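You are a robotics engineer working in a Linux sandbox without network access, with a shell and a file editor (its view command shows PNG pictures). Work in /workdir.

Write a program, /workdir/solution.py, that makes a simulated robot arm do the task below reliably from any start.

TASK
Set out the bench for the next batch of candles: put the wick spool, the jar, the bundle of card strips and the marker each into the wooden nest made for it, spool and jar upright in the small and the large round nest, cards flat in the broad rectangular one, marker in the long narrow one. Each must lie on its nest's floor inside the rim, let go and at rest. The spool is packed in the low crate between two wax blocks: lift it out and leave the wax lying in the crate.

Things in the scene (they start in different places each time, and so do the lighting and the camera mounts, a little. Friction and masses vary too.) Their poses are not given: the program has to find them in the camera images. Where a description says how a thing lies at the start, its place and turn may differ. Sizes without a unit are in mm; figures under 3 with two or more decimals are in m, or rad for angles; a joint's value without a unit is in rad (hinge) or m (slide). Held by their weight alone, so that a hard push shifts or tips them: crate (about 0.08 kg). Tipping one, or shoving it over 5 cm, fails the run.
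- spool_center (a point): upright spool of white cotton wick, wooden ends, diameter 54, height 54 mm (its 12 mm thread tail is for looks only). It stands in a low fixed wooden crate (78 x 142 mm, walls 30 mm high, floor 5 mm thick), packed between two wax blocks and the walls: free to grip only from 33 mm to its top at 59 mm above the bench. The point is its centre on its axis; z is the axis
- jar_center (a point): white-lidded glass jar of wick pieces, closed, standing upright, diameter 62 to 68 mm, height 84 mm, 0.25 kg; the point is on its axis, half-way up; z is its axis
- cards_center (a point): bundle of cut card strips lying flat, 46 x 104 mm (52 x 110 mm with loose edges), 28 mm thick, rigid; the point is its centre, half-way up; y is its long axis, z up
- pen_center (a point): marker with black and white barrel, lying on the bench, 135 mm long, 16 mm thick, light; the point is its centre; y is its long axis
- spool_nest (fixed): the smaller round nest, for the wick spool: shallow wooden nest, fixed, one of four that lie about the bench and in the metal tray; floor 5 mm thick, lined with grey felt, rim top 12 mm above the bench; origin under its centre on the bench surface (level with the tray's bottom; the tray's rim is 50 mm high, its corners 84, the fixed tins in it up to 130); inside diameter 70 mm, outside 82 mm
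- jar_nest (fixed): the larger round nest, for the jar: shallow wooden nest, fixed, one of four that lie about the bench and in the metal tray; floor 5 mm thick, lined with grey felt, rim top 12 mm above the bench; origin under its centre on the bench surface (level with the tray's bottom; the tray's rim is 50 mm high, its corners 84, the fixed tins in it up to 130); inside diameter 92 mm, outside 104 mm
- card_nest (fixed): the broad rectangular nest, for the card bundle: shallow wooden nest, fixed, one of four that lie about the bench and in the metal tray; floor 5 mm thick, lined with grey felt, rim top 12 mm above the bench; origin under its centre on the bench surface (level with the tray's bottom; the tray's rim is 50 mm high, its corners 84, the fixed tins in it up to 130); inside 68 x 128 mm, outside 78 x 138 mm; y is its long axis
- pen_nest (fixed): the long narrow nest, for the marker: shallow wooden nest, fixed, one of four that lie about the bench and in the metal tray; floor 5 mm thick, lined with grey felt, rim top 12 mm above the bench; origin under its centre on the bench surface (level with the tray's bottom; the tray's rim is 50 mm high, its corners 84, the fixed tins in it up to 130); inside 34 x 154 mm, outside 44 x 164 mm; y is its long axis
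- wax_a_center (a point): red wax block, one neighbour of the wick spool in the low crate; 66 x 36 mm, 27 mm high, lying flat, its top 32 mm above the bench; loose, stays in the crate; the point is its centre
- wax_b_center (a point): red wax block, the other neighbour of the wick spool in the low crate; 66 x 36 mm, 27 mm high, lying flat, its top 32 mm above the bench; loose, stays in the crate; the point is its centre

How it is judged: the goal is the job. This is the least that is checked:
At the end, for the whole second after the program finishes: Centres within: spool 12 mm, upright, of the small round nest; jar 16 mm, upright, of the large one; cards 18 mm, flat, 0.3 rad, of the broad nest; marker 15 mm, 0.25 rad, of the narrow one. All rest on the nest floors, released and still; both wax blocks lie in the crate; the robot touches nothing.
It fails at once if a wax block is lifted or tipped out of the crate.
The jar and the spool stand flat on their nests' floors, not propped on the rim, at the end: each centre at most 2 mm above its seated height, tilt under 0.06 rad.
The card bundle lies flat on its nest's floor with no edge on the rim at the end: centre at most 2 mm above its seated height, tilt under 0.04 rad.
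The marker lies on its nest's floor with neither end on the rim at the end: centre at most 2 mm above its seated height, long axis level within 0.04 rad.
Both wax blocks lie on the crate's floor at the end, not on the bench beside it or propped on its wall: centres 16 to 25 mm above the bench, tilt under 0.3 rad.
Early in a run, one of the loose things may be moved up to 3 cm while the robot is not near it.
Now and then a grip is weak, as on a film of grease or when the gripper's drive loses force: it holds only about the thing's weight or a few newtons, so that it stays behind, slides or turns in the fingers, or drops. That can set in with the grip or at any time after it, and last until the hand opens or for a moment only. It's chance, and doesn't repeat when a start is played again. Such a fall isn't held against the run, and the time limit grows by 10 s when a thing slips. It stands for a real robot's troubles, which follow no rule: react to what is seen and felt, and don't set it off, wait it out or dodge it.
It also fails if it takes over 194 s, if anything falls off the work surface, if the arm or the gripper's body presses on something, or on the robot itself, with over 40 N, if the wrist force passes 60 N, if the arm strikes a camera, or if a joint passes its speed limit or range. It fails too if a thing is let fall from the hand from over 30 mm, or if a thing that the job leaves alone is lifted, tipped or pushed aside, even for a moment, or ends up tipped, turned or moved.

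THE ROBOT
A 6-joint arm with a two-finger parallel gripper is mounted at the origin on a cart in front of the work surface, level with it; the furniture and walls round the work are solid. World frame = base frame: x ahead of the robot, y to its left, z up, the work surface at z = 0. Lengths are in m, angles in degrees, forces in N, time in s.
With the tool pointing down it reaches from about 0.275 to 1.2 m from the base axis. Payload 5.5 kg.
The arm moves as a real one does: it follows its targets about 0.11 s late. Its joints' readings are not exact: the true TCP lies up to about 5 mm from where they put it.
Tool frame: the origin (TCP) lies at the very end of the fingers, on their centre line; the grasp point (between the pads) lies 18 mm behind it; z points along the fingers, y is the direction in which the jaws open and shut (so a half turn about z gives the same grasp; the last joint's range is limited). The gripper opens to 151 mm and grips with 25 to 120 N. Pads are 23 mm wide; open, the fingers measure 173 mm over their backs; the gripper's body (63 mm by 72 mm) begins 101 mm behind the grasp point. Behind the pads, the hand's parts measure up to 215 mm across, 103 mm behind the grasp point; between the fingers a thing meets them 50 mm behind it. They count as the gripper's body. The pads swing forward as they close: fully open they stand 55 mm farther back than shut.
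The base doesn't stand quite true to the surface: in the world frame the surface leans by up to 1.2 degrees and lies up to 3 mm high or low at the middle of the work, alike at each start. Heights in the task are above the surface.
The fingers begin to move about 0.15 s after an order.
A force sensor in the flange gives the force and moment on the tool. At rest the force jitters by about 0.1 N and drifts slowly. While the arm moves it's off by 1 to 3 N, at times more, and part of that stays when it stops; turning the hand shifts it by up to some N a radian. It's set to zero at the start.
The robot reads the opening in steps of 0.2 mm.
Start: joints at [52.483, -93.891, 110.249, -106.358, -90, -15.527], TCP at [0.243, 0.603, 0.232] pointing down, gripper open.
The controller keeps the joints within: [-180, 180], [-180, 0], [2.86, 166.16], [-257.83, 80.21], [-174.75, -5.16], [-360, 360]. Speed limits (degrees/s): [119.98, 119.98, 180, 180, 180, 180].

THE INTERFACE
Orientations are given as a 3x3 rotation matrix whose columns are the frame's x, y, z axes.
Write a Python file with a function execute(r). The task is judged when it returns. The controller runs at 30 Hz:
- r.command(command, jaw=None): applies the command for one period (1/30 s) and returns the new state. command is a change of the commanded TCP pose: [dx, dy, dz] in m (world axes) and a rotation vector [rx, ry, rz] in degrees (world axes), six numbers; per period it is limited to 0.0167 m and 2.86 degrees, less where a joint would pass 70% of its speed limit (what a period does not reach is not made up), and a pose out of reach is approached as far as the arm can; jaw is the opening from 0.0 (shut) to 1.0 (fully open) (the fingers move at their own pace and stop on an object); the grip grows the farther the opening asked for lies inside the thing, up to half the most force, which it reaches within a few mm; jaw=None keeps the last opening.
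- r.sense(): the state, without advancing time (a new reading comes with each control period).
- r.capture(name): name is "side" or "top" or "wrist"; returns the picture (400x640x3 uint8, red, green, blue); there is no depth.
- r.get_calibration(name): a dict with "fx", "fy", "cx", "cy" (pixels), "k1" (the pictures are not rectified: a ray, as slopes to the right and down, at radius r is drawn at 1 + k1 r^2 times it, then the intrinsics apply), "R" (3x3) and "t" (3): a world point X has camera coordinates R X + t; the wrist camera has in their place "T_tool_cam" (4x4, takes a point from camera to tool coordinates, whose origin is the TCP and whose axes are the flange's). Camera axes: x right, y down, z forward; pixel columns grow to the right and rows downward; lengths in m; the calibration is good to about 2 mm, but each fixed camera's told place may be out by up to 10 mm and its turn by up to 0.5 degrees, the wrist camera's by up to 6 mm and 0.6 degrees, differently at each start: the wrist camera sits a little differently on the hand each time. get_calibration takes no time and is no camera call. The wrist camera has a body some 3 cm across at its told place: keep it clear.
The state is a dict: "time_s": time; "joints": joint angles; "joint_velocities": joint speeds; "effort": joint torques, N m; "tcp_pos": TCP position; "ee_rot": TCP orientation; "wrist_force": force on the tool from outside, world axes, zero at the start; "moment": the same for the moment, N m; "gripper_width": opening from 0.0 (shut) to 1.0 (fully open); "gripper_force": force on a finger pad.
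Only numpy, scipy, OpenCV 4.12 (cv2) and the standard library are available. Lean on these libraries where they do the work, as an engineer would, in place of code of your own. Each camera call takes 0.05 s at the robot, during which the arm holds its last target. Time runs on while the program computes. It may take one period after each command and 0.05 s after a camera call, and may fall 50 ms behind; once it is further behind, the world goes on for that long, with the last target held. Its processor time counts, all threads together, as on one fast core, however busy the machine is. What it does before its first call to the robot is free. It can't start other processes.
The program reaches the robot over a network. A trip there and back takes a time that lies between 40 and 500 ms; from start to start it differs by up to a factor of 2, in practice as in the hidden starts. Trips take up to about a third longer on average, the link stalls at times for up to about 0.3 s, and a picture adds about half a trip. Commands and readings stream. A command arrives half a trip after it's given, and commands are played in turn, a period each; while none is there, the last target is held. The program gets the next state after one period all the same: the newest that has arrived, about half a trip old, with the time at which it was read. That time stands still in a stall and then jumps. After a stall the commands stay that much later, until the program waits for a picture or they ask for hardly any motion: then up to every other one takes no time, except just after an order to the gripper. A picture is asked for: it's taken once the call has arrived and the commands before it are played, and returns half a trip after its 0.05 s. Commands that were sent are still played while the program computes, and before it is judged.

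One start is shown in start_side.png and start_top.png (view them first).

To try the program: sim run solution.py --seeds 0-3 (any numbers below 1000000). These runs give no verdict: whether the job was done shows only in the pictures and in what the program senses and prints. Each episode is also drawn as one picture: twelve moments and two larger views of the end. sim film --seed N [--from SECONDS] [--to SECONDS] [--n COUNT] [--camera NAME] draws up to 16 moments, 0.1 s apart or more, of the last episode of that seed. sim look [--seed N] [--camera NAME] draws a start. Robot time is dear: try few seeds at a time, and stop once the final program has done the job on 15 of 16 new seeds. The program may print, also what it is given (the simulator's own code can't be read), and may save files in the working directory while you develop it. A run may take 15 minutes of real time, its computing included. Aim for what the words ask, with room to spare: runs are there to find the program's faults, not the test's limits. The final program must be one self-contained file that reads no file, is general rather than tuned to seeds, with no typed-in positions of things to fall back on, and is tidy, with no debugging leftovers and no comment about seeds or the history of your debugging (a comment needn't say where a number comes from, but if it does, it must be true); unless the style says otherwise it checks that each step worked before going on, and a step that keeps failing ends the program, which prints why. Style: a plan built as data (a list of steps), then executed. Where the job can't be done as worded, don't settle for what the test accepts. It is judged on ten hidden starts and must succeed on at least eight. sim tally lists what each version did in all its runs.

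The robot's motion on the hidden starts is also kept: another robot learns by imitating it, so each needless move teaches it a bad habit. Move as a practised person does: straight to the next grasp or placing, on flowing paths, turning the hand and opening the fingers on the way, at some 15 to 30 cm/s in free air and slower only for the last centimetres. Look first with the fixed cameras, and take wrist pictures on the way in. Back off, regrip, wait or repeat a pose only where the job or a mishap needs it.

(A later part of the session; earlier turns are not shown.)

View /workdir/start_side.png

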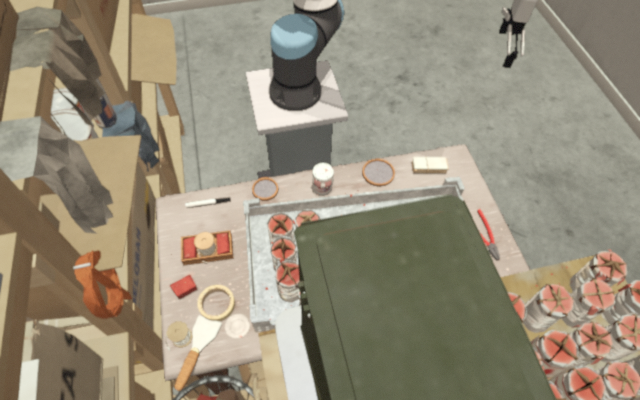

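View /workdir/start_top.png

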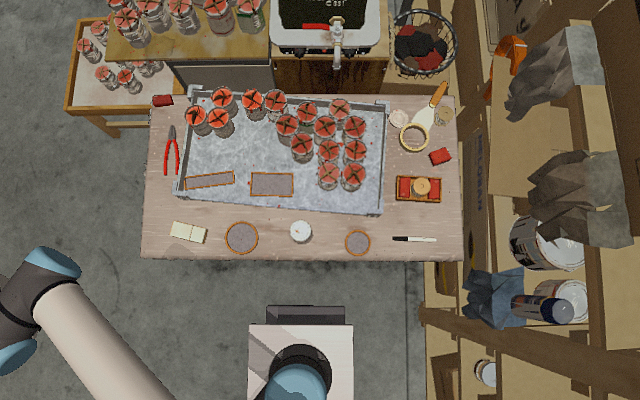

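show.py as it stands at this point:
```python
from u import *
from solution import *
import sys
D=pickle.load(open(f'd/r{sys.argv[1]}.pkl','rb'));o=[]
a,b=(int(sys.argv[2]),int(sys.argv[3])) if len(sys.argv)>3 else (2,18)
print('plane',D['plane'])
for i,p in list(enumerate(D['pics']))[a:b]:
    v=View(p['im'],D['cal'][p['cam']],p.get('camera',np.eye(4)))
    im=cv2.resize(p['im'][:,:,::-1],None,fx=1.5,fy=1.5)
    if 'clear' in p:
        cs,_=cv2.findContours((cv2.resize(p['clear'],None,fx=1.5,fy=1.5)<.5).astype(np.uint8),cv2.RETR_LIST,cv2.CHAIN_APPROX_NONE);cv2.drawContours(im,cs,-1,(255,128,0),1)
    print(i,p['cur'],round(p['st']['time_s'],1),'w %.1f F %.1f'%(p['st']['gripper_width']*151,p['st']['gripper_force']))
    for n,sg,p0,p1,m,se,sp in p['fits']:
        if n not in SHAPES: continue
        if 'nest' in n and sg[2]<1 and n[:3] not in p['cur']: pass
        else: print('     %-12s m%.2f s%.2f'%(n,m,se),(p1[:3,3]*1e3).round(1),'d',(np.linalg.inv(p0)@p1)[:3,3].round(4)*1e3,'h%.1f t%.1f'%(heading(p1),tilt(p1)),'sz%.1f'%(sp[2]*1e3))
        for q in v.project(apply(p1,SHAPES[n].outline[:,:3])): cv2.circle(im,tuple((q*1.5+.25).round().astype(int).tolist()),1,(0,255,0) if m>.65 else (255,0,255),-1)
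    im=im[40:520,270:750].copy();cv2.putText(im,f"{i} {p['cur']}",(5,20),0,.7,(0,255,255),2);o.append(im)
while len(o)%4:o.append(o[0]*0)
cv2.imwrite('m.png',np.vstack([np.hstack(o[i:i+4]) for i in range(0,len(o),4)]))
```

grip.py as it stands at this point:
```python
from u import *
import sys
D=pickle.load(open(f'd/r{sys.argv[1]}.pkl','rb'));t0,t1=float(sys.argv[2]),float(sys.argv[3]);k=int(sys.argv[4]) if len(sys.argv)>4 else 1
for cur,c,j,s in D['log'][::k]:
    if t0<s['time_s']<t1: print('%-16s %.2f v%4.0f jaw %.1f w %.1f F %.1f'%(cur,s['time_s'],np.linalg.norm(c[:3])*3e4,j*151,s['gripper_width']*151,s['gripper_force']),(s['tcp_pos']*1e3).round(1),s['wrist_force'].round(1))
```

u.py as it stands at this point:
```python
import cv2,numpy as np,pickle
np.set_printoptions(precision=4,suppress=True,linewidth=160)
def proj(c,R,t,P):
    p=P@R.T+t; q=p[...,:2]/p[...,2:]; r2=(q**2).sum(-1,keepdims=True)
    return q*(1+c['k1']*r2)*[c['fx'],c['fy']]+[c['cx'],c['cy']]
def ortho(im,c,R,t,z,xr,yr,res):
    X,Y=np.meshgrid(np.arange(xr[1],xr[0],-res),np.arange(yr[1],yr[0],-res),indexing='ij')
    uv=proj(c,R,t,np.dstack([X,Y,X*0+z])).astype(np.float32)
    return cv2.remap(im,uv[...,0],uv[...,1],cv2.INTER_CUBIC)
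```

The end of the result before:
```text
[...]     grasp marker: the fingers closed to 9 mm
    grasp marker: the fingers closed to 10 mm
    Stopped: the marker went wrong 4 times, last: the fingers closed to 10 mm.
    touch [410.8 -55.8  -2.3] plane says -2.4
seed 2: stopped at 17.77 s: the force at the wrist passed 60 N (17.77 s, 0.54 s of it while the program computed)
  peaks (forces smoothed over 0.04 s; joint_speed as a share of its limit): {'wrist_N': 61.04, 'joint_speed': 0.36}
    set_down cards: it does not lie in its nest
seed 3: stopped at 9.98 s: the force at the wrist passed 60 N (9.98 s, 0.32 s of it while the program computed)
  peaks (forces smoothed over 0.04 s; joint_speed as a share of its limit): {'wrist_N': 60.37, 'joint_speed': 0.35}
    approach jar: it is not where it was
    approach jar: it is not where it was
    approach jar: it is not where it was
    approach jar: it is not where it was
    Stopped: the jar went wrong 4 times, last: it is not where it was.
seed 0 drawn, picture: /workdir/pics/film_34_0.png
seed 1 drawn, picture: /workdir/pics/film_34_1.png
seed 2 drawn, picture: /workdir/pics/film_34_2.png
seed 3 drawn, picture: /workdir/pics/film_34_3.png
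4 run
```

```bash
cd /workdir; cat last.txt | grep KEY; ls d/r*; python3 show.py 0 2 18; sim film --seed 2 --from 11 --to 17.7 --camera wrist
```

View /workdir/m.png

View /workdir/pics/film_34_2.png

```text
    KEY 77575946
    KEY 73955662
d/r0.pkl
d/r1.pkl
d/r5.pkl
d/run_75874954.pkl
plane [-0.0045  0.0019  0.0044]
2 approach jar 4.1 w 90.1 F 0.0
     jar          m0.95 s1.00 [426.4  -7.6  -4. ] d [ 0.4 -1.  -1.9] h-0.0 t0.0 sz0.7
     jar          m0.88 s1.00 [426.5  -6.7  -2.1] d [ 0.1  0.9 -0. ] h-0.0 t0.0 sz0.0
3 carry jar 7.5 w 61.3 F 72.0
     jar          m0.88 s0.50 [ 412.  -184.1  107.9] d [ 0.3  0.1 -4.6] h68.0 t0.6 sz2.0
     jar          m0.53 s0.47 [ 412.3 -183.7  112.4] d [ 0.8  0.  -0. ] h68.0 t0.0 sz0.0
     jar nest     m1.00 s0.57 [ 406.9 -190.9   -5. ] d [-1.1 -0.5 -1.7] h0.0 t0.0 sz1.4
     jar nest     m1.00 s0.55 [ 407.  -190.8   -3.3] d [ 0.1  0.1 -0. ] h0.0 t0.0 sz0.0
4 set_down jar 9.4 w 75.7 F 0.0
     jar          m0.87 s0.70 [ 406.9 -192.5    0.3] d [-1.7 -0.5 -1.4] h68.0 t0.0 sz0.6
     jar          m0.76 s0.66 [ 406.7 -191.9    1.7] d [ 0.6  0.4 -0. ] h68.0 t0.0 sz0.0
5 approach cards 11.5 w 69.9 F 0.0
     cards        m1.00 s0.97 [ 574.6 -378.3   -2.4] d [-0.1  0.2  2.2] h94.9 t0.0 sz0.7
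     cards        m0.81 s0.97 [ 574.8 -378.6   -4.6] d [-0.4 -0.2  0. ] h94.9 t0.0 sz0.0
     crate        m0.91 s0.99 [ 428.3 -355.2   -5.3] d [ 0.7  0.8 -0.8] h84.5 t0.0 sz0.3
     crate        m0.91 s0.99 [ 428.7 -355.    -4.5] d [ 0.2 -0.3 -0. ] h84.5 t0.0 sz0.0
     crate        m0.91 s0.99 [ 428.3 -355.2   -5.3] d [-0.2  0.4 -0.8] h84.5 t0.0 sz0.3
6 carry cards 15.9 w 43.8 F 61.8
     cards        m0.95 s0.54 [593.3  82.9 118.4] d [-0.8  0.3  2.1] h80.6 t2.7 sz0.9
     cards        m0.88 s0.53 [593.8  84.2 116.3] d [0.6 0.  0. ] h81.0 t0.0 sz0.0
     spool nest   m0.88 s1.00 [423.1 185.   -4.3] d [-4.   0.6 -2.9] h0.0 t0.0 sz0.8
     spool nest   m0.98 s1.00 [421.4 185.1  -7. ] d [-3.2  0.3 -5.7] h0.0 t0.0 sz0.9
     cards nest   m1.00 s0.41 [594.8  85.8  -4.9] d [-1.  -0.6 -0.6] h81.0 t0.0 sz1.2
     cards nest   m1.00 s0.37 [594.8  85.8  -4.3] d [ 0.  0. -0.] h81.0 t0.0 sz0.0
7 set_down cards 17.8 w 57.8 F 0.0
     cards        m0.82 s0.72 [596.3  89.6   3.8] d [1.7 0.8 3.1] h81.1 t0.0 sz0.9
     cards        m0.69 s0.71 [596.6  89.1   0.7] d [-0.4 -0.4  0. ] h81.3 t0.0 sz0.0
8 approach spool 21.0 w 75.9 F 0.0
     spool        m0.94 s1.00 [ 428.5 -354.9    0.8] d [-0.5  1.   2.5] h0.0 t0.0 sz0.8
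     spool        m0.95 s1.00 [ 428.6 -355.9   -1.7] d [ 0.1 -1.   0. ] h0.0 t0.0 sz0.0
     crate        m1.00 s0.80 [ 428.4 -355.8   -5.7] d [0.1 1.3 1.1] h84.6 t0.0 sz0.5
     crate        m1.00 s0.80 [ 428.5 -356.1   -6.8] d [-0.3 -0.1  0. ] h84.6 t0.0 sz0.0
     crate        m1.00 s0.80 [ 428.4 -355.8   -5.6] d [0.3 0.1 1.1] h84.6 t0.0 sz0.5
9 approach spool 24.9 w 75.9 F 0.0
     spool        m0.95 s1.00 [ 428.  -355.2    0.7] d [0.4 1.7 2. ] h0.0 t0.0 sz0.8
     spool        m0.95 s1.00 [ 428.1 -355.9   -1.3] d [ 0.1 -0.8  0. ] h0.0 t0.0 sz0.0
     crate        m1.00 s0.88 [ 428.4 -356.2   -5.9] d [-1.2  1.   0.4] h84.6 t0.0 sz0.4
     crate        m1.00 s0.81 [ 428.4 -356.3   -6.3] d [-0.1 -0.1  0. ] h84.6 t0.0 sz0.0
     crate        m1.00 s0.88 [ 428.4 -356.2   -5.9] d [0.1 0.1 0.4] h84.6 t0.0 sz0.4
10 carry spool 29.6 w 51.6 F 62.6
     spool        m0.97 s0.55 [424.2 184.7  77.9] d [-0.2  0.3  0.3] h84.6 t1.5 sz2.6
     spool        m0.97 s0.52 [424.6 186.   77.7] d [1.1 0.  0. ] h84.6 t0.0 sz0.0
     spool nest   m1.00 s0.60 [424.4 184.4  -4.7] d [-0.2 -2.5 -0.9] h0.0 t0.0 sz1.3
     spool nest   m1.00 s0.58 [424.4 184.5  -3.8] d [-0.   0.1 -0. ] h0.0 t0.0 sz0.0
11 set_down spool 31.5 w 65.5 F 0.0
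     spool        m0.97 s0.92 [424.1 184.7   4.5] d [2.2 0.4 3.3] h84.6 t0.0 sz0.6
     spool        m0.74 s0.91 [424.  183.4   1.2] d [-1.3  0.   0. ] h84.6 t0.0 sz0.0
12 approach marker 33.3 w 34.1 F 0.0
     marker       m0.93 s0.89 [428.1 358.1  -2.7] d [0.3 1.1 0.4] h99.8 t0.0 sz1.6
     marker       m0.90 s0.88 [428.2 358.   -3.1] d [-0.1 -0.   0. ] h99.8 t0.0 sz0.0
13 approach marker 36.2 w 34.1 F 0.0
     marker       m0.88 s0.93 [428.6 358.1  -2.6] d [-0.8  0.7  0.5] h99.6 t0.0 sz1.7
     marker       m0.88 s0.90 [428.7 358.   -3.1] d [-0.1 -0.   0. ] h99.7 t0.0 sz0.0
14 approach marker 39.2 w 34.1 F 0.0
     marker       m0.87 s0.93 [429.1 358.3  -2.4] d [-0.6  0.7  0.7] h99.7 t0.0 sz1.6
     marker       m0.89 s0.91 [429.2 358.1  -3.1] d [-0.2 -0.1  0. ] h99.8 t0.0 sz0.0
15 approach marker 42.2 w 34.1 F 0.0
     marker       m0.92 s0.93 [429.7 358.4  -2.2] d [-0.6  0.7  0.9] h99.7 t0.0 sz1.4
     marker       m0.92 s0.90 [429.8 358.2  -3.1] d [-0.2 -0.1  0. ] h99.8 t0.0 sz0.0
picture: /workdir/pics/part_2_2.png
```

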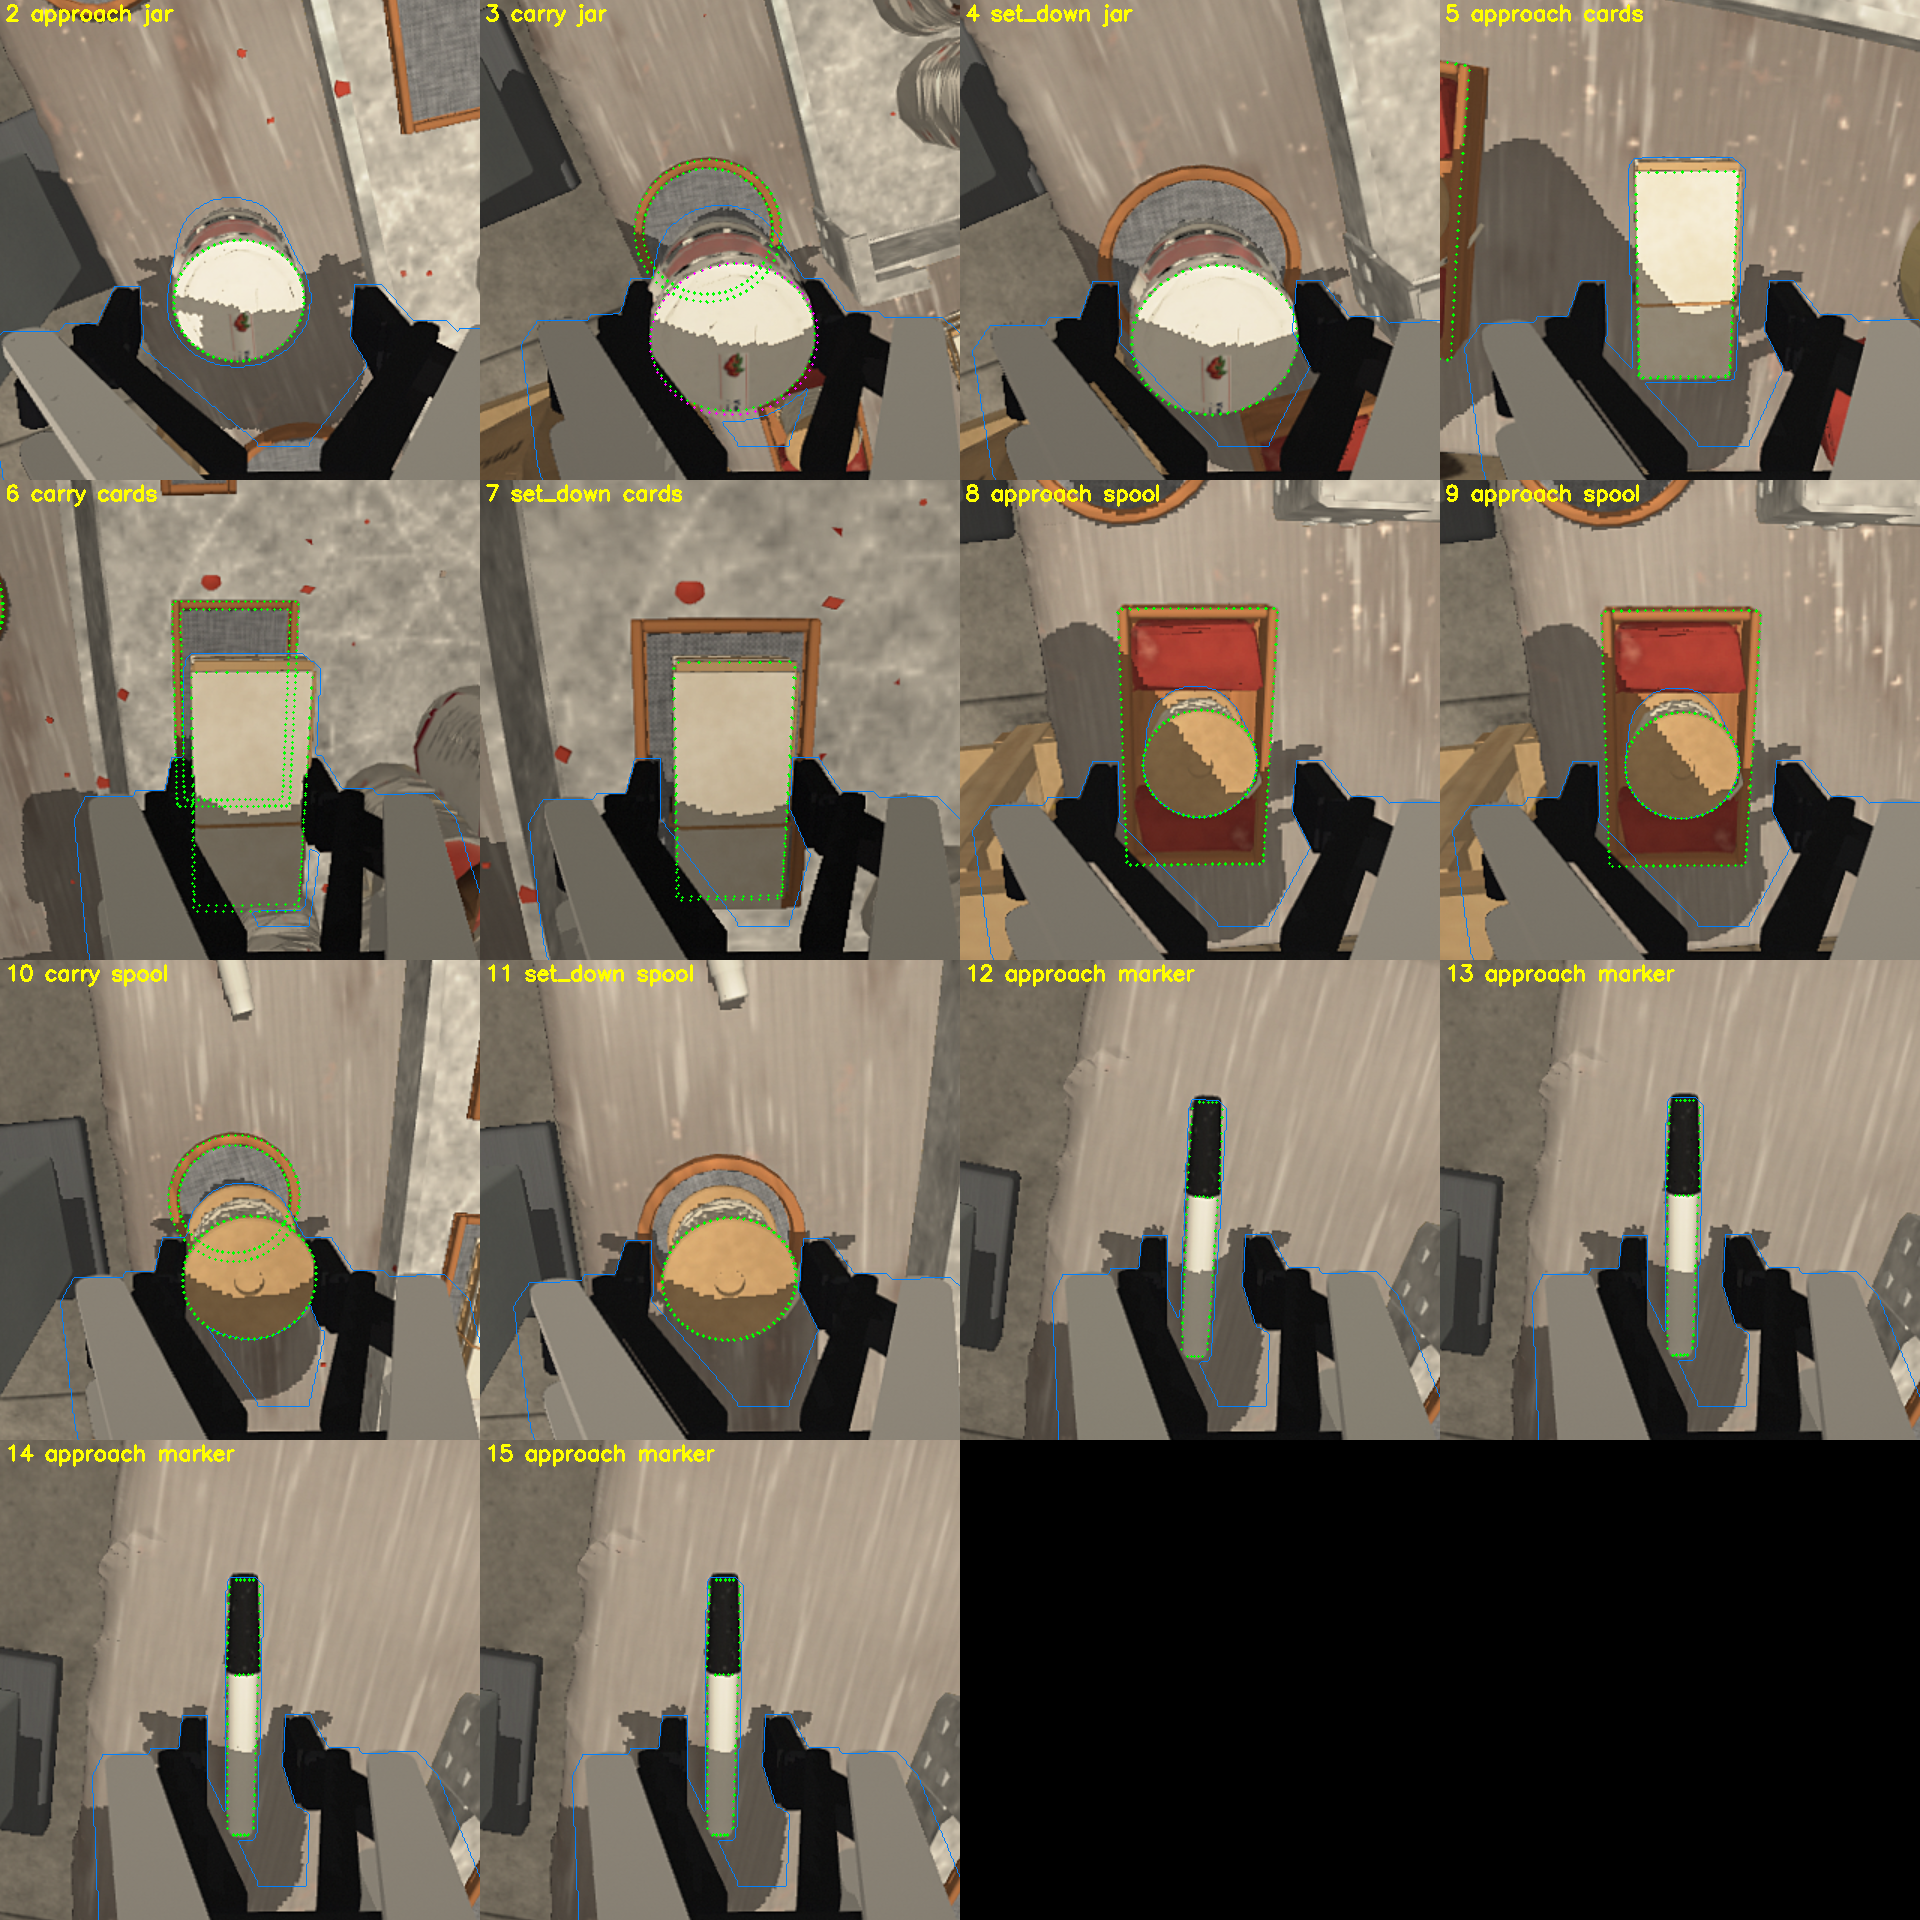

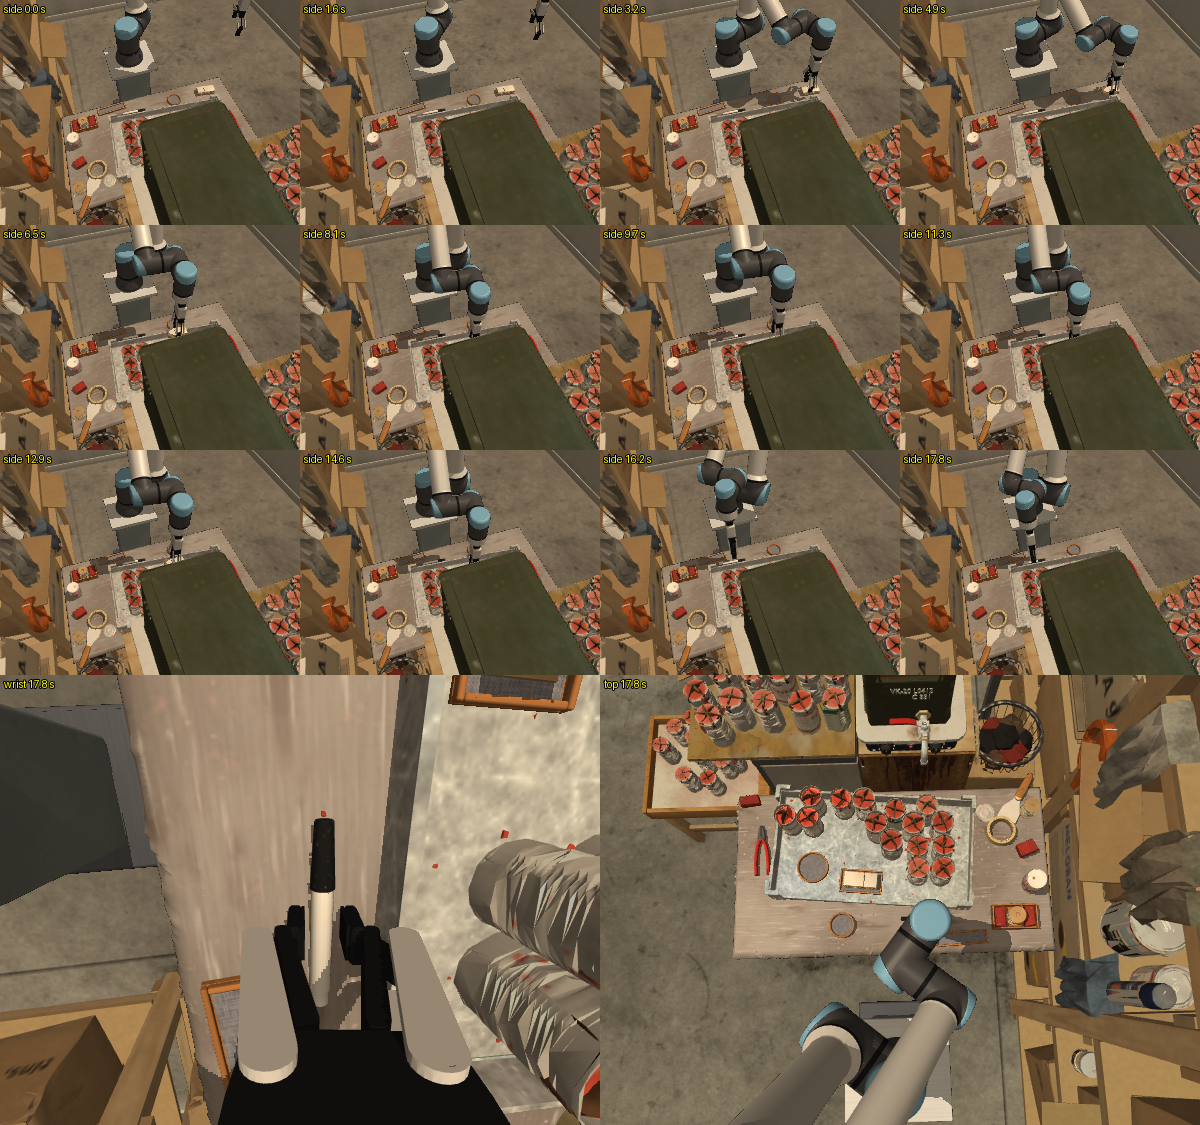

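```bash
cd /workdir; mv d/run_75874954.pkl d/r3.pkl; python3 show.py 3 2 6;  python3 grip.py 0 34 35.2 1;python3 grip.py 0 22 24 2; python3 - <<'E'
from u import *
D=pickle.load(open('d/r0.pkl','rb'))
p=D['pics'][13]['im'][80:300,310:380,::-1]
D=pickle.load(open('d/r1.pkl','rb'))
q=[p for p in D['pics'] if p['cur']=='approach marker'][1]['im'][80:300,300:370,::-1]
cv2.imwrite('m2.png',cv2.resize(np.vstack([p.transpose(1,0,2),q.transpose(1,0,2)]),None,fx=7,fy=7,interpolation=cv2.INTER_CUBIC))
E
```

View /workdir/m.png

View /workdir/m2.png

```text
plane [-0.002  0.     0.007]
2 approach jar 3.1 w 90.1 F 0.0
     jar          m0.59 s1.00 [419.9 354.8   2.3] d [ 1.3 -1.7  1.8] h-0.0 t0.0 sz0.9
     jar          m0.32 s0.58 [440.3 302.9   0.3] d [1.7 0.4 0.2] h-0.0 t0.0 sz1.9
     jar          m0.26 s0.67 [460.8 305.1  -0.4] d [ 0.3  0.5 -0.5] h0.0 t0.0 sz1.7
3 approach jar 4.0 w 90.1 F 0.0
     jar          m0.56 s1.00 [419.8 354.7   2.1] d [ 1.2 -1.8  1.6] h-0.0 t0.0 sz0.9
     jar          m0.25 s0.56 [439.4 299.9   0.4] d [ 0.9 -0.6  0.3] h-0.0 t0.0 sz1.8
     jar          m0.21 s0.67 [461.  305.3  -0.1] d [ 0.4  0.8 -0.2] h0.0 t0.0 sz1.8
4 approach jar 5.0 w 90.1 F 0.0
     jar          m0.56 s1.00 [419.7 354.7   2. ] d [ 1.2 -1.9  1.5] h-0.0 t0.0 sz0.9
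     jar          m0.25 s0.56 [439.4 299.8   0.4] d [ 0.8 -0.7  0.3] h-0.0 t0.0 sz1.8
     jar          m0.23 s0.67 [461.3 305.5   0.2] d [0.7 0.9 0.1] h-0.0 t0.0 sz1.8
5 approach jar 5.9 w 90.1 F 0.0
     jar          m0.56 s1.00 [419.7 354.7   2. ] d [ 1.2 -1.8  1.5] h-0.0 t0.0 sz1.0
     jar          m0.27 s0.58 [440.  302.3   0.4] d [ 1.5 -0.2  0.3] h-0.0 t0.0 sz1.8
     jar          m0.21 s0.67 [461.2 305.4   0.1] d [0.6 0.8 0. ] h-0.0 t0.0 sz1.8
grasp marker     34.02 v   3 jaw 34.0 w 34.1 F 0.0 [428.1 358.   10.7] [-5.5 -0.4  0.8]
grasp marker     34.02 v   1 jaw 34.0 w 34.1 F 0.0 [428.1 358.   10.1] [-5.3 -0.9  0.4]
grasp marker     34.08 v   0 jaw 34.0 w 34.1 F 0.0 [428.  357.9   6.9] [-5.  -0.1 -0. ]
grasp marker     34.12 v   0 jaw 5.0 w 34.1 F 0.0 [428.  357.9   4.8] [-4.9 -0.4  0. ]
grasp marker     34.13 v   0 jaw 5.0 w 34.1 F 0.0 [428.  357.9   4.1] [-5.2 -0.7 -0.2]
grasp marker     34.17 v   0 jaw 5.0 w 34.1 F 0.0 [428.  357.9   2.7] [-5.1 -0.6 -0.1]
grasp marker     34.21 v   0 jaw 5.0 w 34.1 F 0.0 [428.  357.9   1.9] [-5.1 -0.3 -0.3]
grasp marker     34.23 v   0 jaw 5.0 w 34.1 F 0.0 [428.  357.9   1.4] [-4.9 -0.5 -0.3]
grasp marker     34.26 v   0 jaw 5.0 w 34.1 F 0.0 [428.  357.9   1.1] [-5.  -0.7  0.1]
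grasp marker     34.31 v   0 jaw 5.0 w 34.1 F 0.0 [428.1 357.9   0.7] [-5.  -0.3  0. ]
grasp marker     34.34 v   0 jaw 5.0 w 34.1 F 0.0 [428.1 357.9   0.6] [-4.5 -0.3  0.2]
grasp marker     34.38 v   0 jaw 5.0 w 34.1 F 0.0 [428.1 358.    0.5] [-4.6 -0.4  0.1]
grasp marker     34.41 v   0 jaw 5.0 w 34.1 F 0.0 [428.1 358.    0.5] [-4.6 -0.3  0.2]
grasp marker     34.43 v   0 jaw 5.0 w 34.1 F 0.0 [428.2 358.    0.5] [-4.8 -0.3  0.3]
grasp marker     34.47 v   0 jaw 5.0 w 31.4 F 0.0 [428.2 358.    0.5] [-4.6 -0.4  0.1]
grasp marker     34.49 v   0 jaw 5.0 w 27.7 F 0.0 [428.2 358.    0.5] [-4.5 -0.2  0.2]
grasp marker     34.54 v   0 jaw 5.0 w 19.7 F 0.0 [428.2 358.    0.5] [-4.8 -0.2  0.5]
grasp marker     34.58 v   0 jaw 5.0 w 13.5 F 25.6 [428.2 358.    0.5] [-9.9 -4.2 23.8]
grasp marker     34.62 v   0 jaw 5.0 w 10.0 F 61.3 [428.8 358.2   1.1] [-7.3 -2.3 17.9]
grasp marker     34.64 v   0 jaw 34.0 w 10.0 F 61.5 [429.  358.2   1.2] [-7.9 -2.5 14.1]
grasp marker     34.67 v   0 jaw 34.0 w 10.0 F 61.6 [429.  358.2   1.2] [-7.5 -2.3 14.6]
grasp marker     34.71 v   0 jaw 34.0 w 10.0 F 61.6 [429.  358.2   1.2] [-7.5 -2.3 14.6]
grasp marker     34.75 v   0 jaw 34.0 w 10.0 F 61.6 [429.  358.2   1.2] [-7.4 -2.2 14.5]
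grasp marker     34.78 v   0 jaw 34.0 w 10.0 F 61.6 [429.  358.2   1.2] [-7.3 -2.3 14.5]
grasp marker     34.80 v   0 jaw 34.0 w 10.0 F 61.6 [429.  358.2   1.2] [-7.6 -2.1 14.4]
grasp marker     34.85 v   0 jaw 34.0 w 10.0 F 61.6 [429.  358.2   1.2] [-7.3 -2.2 14.4]
grasp marker     34.88 v   0 jaw 34.0 w 10.0 F 61.6 [429.  358.2   1.2] [-7.4 -2.1 14.8]
grasp marker     34.90 v   0 jaw 34.0 w 10.0 F 61.6 [429.  358.2   1.2] [-7.6 -2.5 14.5]
grasp marker     34.94 v   0 jaw 34.0 w 10.0 F 61.6 [429.  358.2   1.2] [-7.4 -2.2 14.3]
grasp marker     34.96 v   0 jaw 34.0 w 10.0 F 61.6 [429.  358.2   1.2] [-7.3 -2.4 14.5]
grasp marker     35.00 v   0 jaw 34.0 w 12.8 F 32.0 [428.9 358.2   1.1] [-4.7 -0.4 -0.3]
approach marker  35.04 v   1 jaw 34.0 w 19.0 F 0.0 [428.4 358.1   0.8] [-5.  -0.1 -0.1]
approach marker  35.08 v   4 jaw 34.0 w 25.7 F 0.0 [428.2 358.    0.6] [-4.8 -0.6  0. ]
approach marker  35.11 v  11 jaw 34.0 w 29.7 F 0.0 [428.2 358.    0.5] [-4.6 -0.2 -0. ]
approach marker  35.14 v  22 jaw 34.0 w 33.4 F 0.0 [428.2 358.    0.5] [-4.7 -0.2  0. ]
approach marker  35.18 v  39 jaw 34.0 w 34.1 F 0.0 [428.2 358.    0.5] [-4.9 -0.1  0. ]
grasp spool      22.03 v   0 jaw 41.0 w 75.9 F 0.0 [ 428.5 -355.7   27.1] [-2.8  0.5  0.3]
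grasp spool      22.10 v   0 jaw 41.0 w 75.9 F 0.0 [ 428.6 -355.8   26.8] [-2.8  0.3  0.4]
grasp spool      22.17 v   0 jaw 41.0 w 75.9 F 0.0 [ 428.6 -355.8   26.8] [-2.8  0.3  0.3]
grasp spool      22.23 v   0 jaw 41.0 w 67.1 F 0.0 [ 428.6 -355.8   26.8] [-2.9  0.4  0.1]
grasp spool      22.30 v   0 jaw 41.0 w 56.4 F 0.0 [ 428.6 -355.8   26.8] [-2.8  0.5  0.1]
grasp spool      22.38 v   0 jaw 41.0 w 51.6 F 62.0 [ 429.  -356.4   27.3] [-3.   1.2  8.4]
carry spool      22.43 v   1 jaw 41.0 w 51.6 F 62.0 [ 429.  -356.4   27.3] [-2.9  1.4  8.8]
carry spool      22.50 v  11 jaw 41.0 w 51.6 F 62.0 [ 429.  -356.4   27.3] [-3.   1.3  8.4]
carry spool      22.57 v  39 jaw 41.0 w 52.0 F 49.1 [ 428.9 -356.4   27.3] [-2.6  0.   1.2]
carry spool      22.63 v  92 jaw 41.0 w 53.8 F 6.3 [ 428.7 -356.    26.9] [-3.   0.3 -0.6]
carry spool      22.70 v 163 jaw 41.0 w 54.0 F 1.9 [ 428.6 -355.9   26.8] [-2.6  0.3 -0.2]
carry spool      22.77 v 222 jaw 41.0 w 54.0 F 1.7 [ 428.6 -355.8   27. ] [-2.7  0.2 -0.2]
carry spool      22.84 v 246 jaw 41.0 w 54.0 F 1.6 [ 428.5 -355.7   28.2] [-2.2  0.6 -1. ]
carry spool      22.91 v 245 jaw 41.0 w 54.0 F 1.4 [ 428.4 -355.6   31.5] [-2.9  0.4 -1.1]
carry spool      22.97 v 253 jaw 41.0 w 54.0 F 1.1 [ 428.4 -355.5   37.3] [-3.7  0.1 -2.5]
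carry spool      23.03 v 271 jaw 41.0 w 53.8 F 0.9 [ 428.4 -355.3   47.8] [-3.4  0.3 -1.6]
carry spool      23.10 v 279 jaw 41.0 w 42.7 F 0.0 [ 428.5 -354.6   61.9] [-3.6  0.3 -0.7]
carry spool      23.16 v 264 jaw 41.0 w 40.9 F 0.0 [ 428.6 -352.2   75.5] [-3.6 -0.6  0.3]
carry spool      23.24 v 214 jaw 41.0 w 40.9 F 0.0 [ 428.8 -343.7   93.6] [-3.3 -1.9  1.1]
carry spool      23.30 v 135 jaw 41.0 w 40.9 F 0.0 [ 428.7 -333.8  104.5] [-2.6 -1.3  1.6]
carry spool      23.36 v  58 jaw 41.0 w 40.9 F 0.0 [ 428.7 -321.6  114. ] [-2.5 -0.1  0.2]
carry spool      23.43 v  12 jaw 41.0 w 40.9 F 0.0 [ 428.5 -304.4  125. ] [-2.7  0.6  1.5]
carry spool      23.51 v   0 jaw 41.0 w 40.9 F 0.0 [ 428.4 -287.8  134. ] [-2.9  2.6  0.6]
approach spool   23.57 v  12 jaw 41.0 w 40.9 F 0.0 [ 428.3 -277.2  139. ] [-1.8  1.8  0.9]
approach spool   23.62 v  60 jaw 41.0 w 40.9 F 0.0 [ 428.2 -270.5  141.7] [-2.5  1.9  0.7]
approach spool   23.70 v 140 jaw 41.0 w 40.9 F 0.0 [ 428.1 -264.4  143.5] [-3.4  1.3  0.6]
approach spool   23.77 v 220 jaw 76.0 w 40.9 F 0.0 [ 428.  -262.7  143.8] [-2.6  0.7  0.2]
approach spool   23.82 v 268 jaw 76.0 w 40.9 F 0.0 [ 428.  -262.5  143.8] [-2.3  0.6  0.2]
approach spool   23.91 v 280 jaw 76.0 w 40.9 F 0.0 [ 428.  -264.   142.6] [-2.4  1.2  0.8]
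approach spool   23.95 v 276 jaw 76.0 w 40.9 F 0.0 [ 428.1 -266.2  141.1] [-1.9  1.5  1. ]
```

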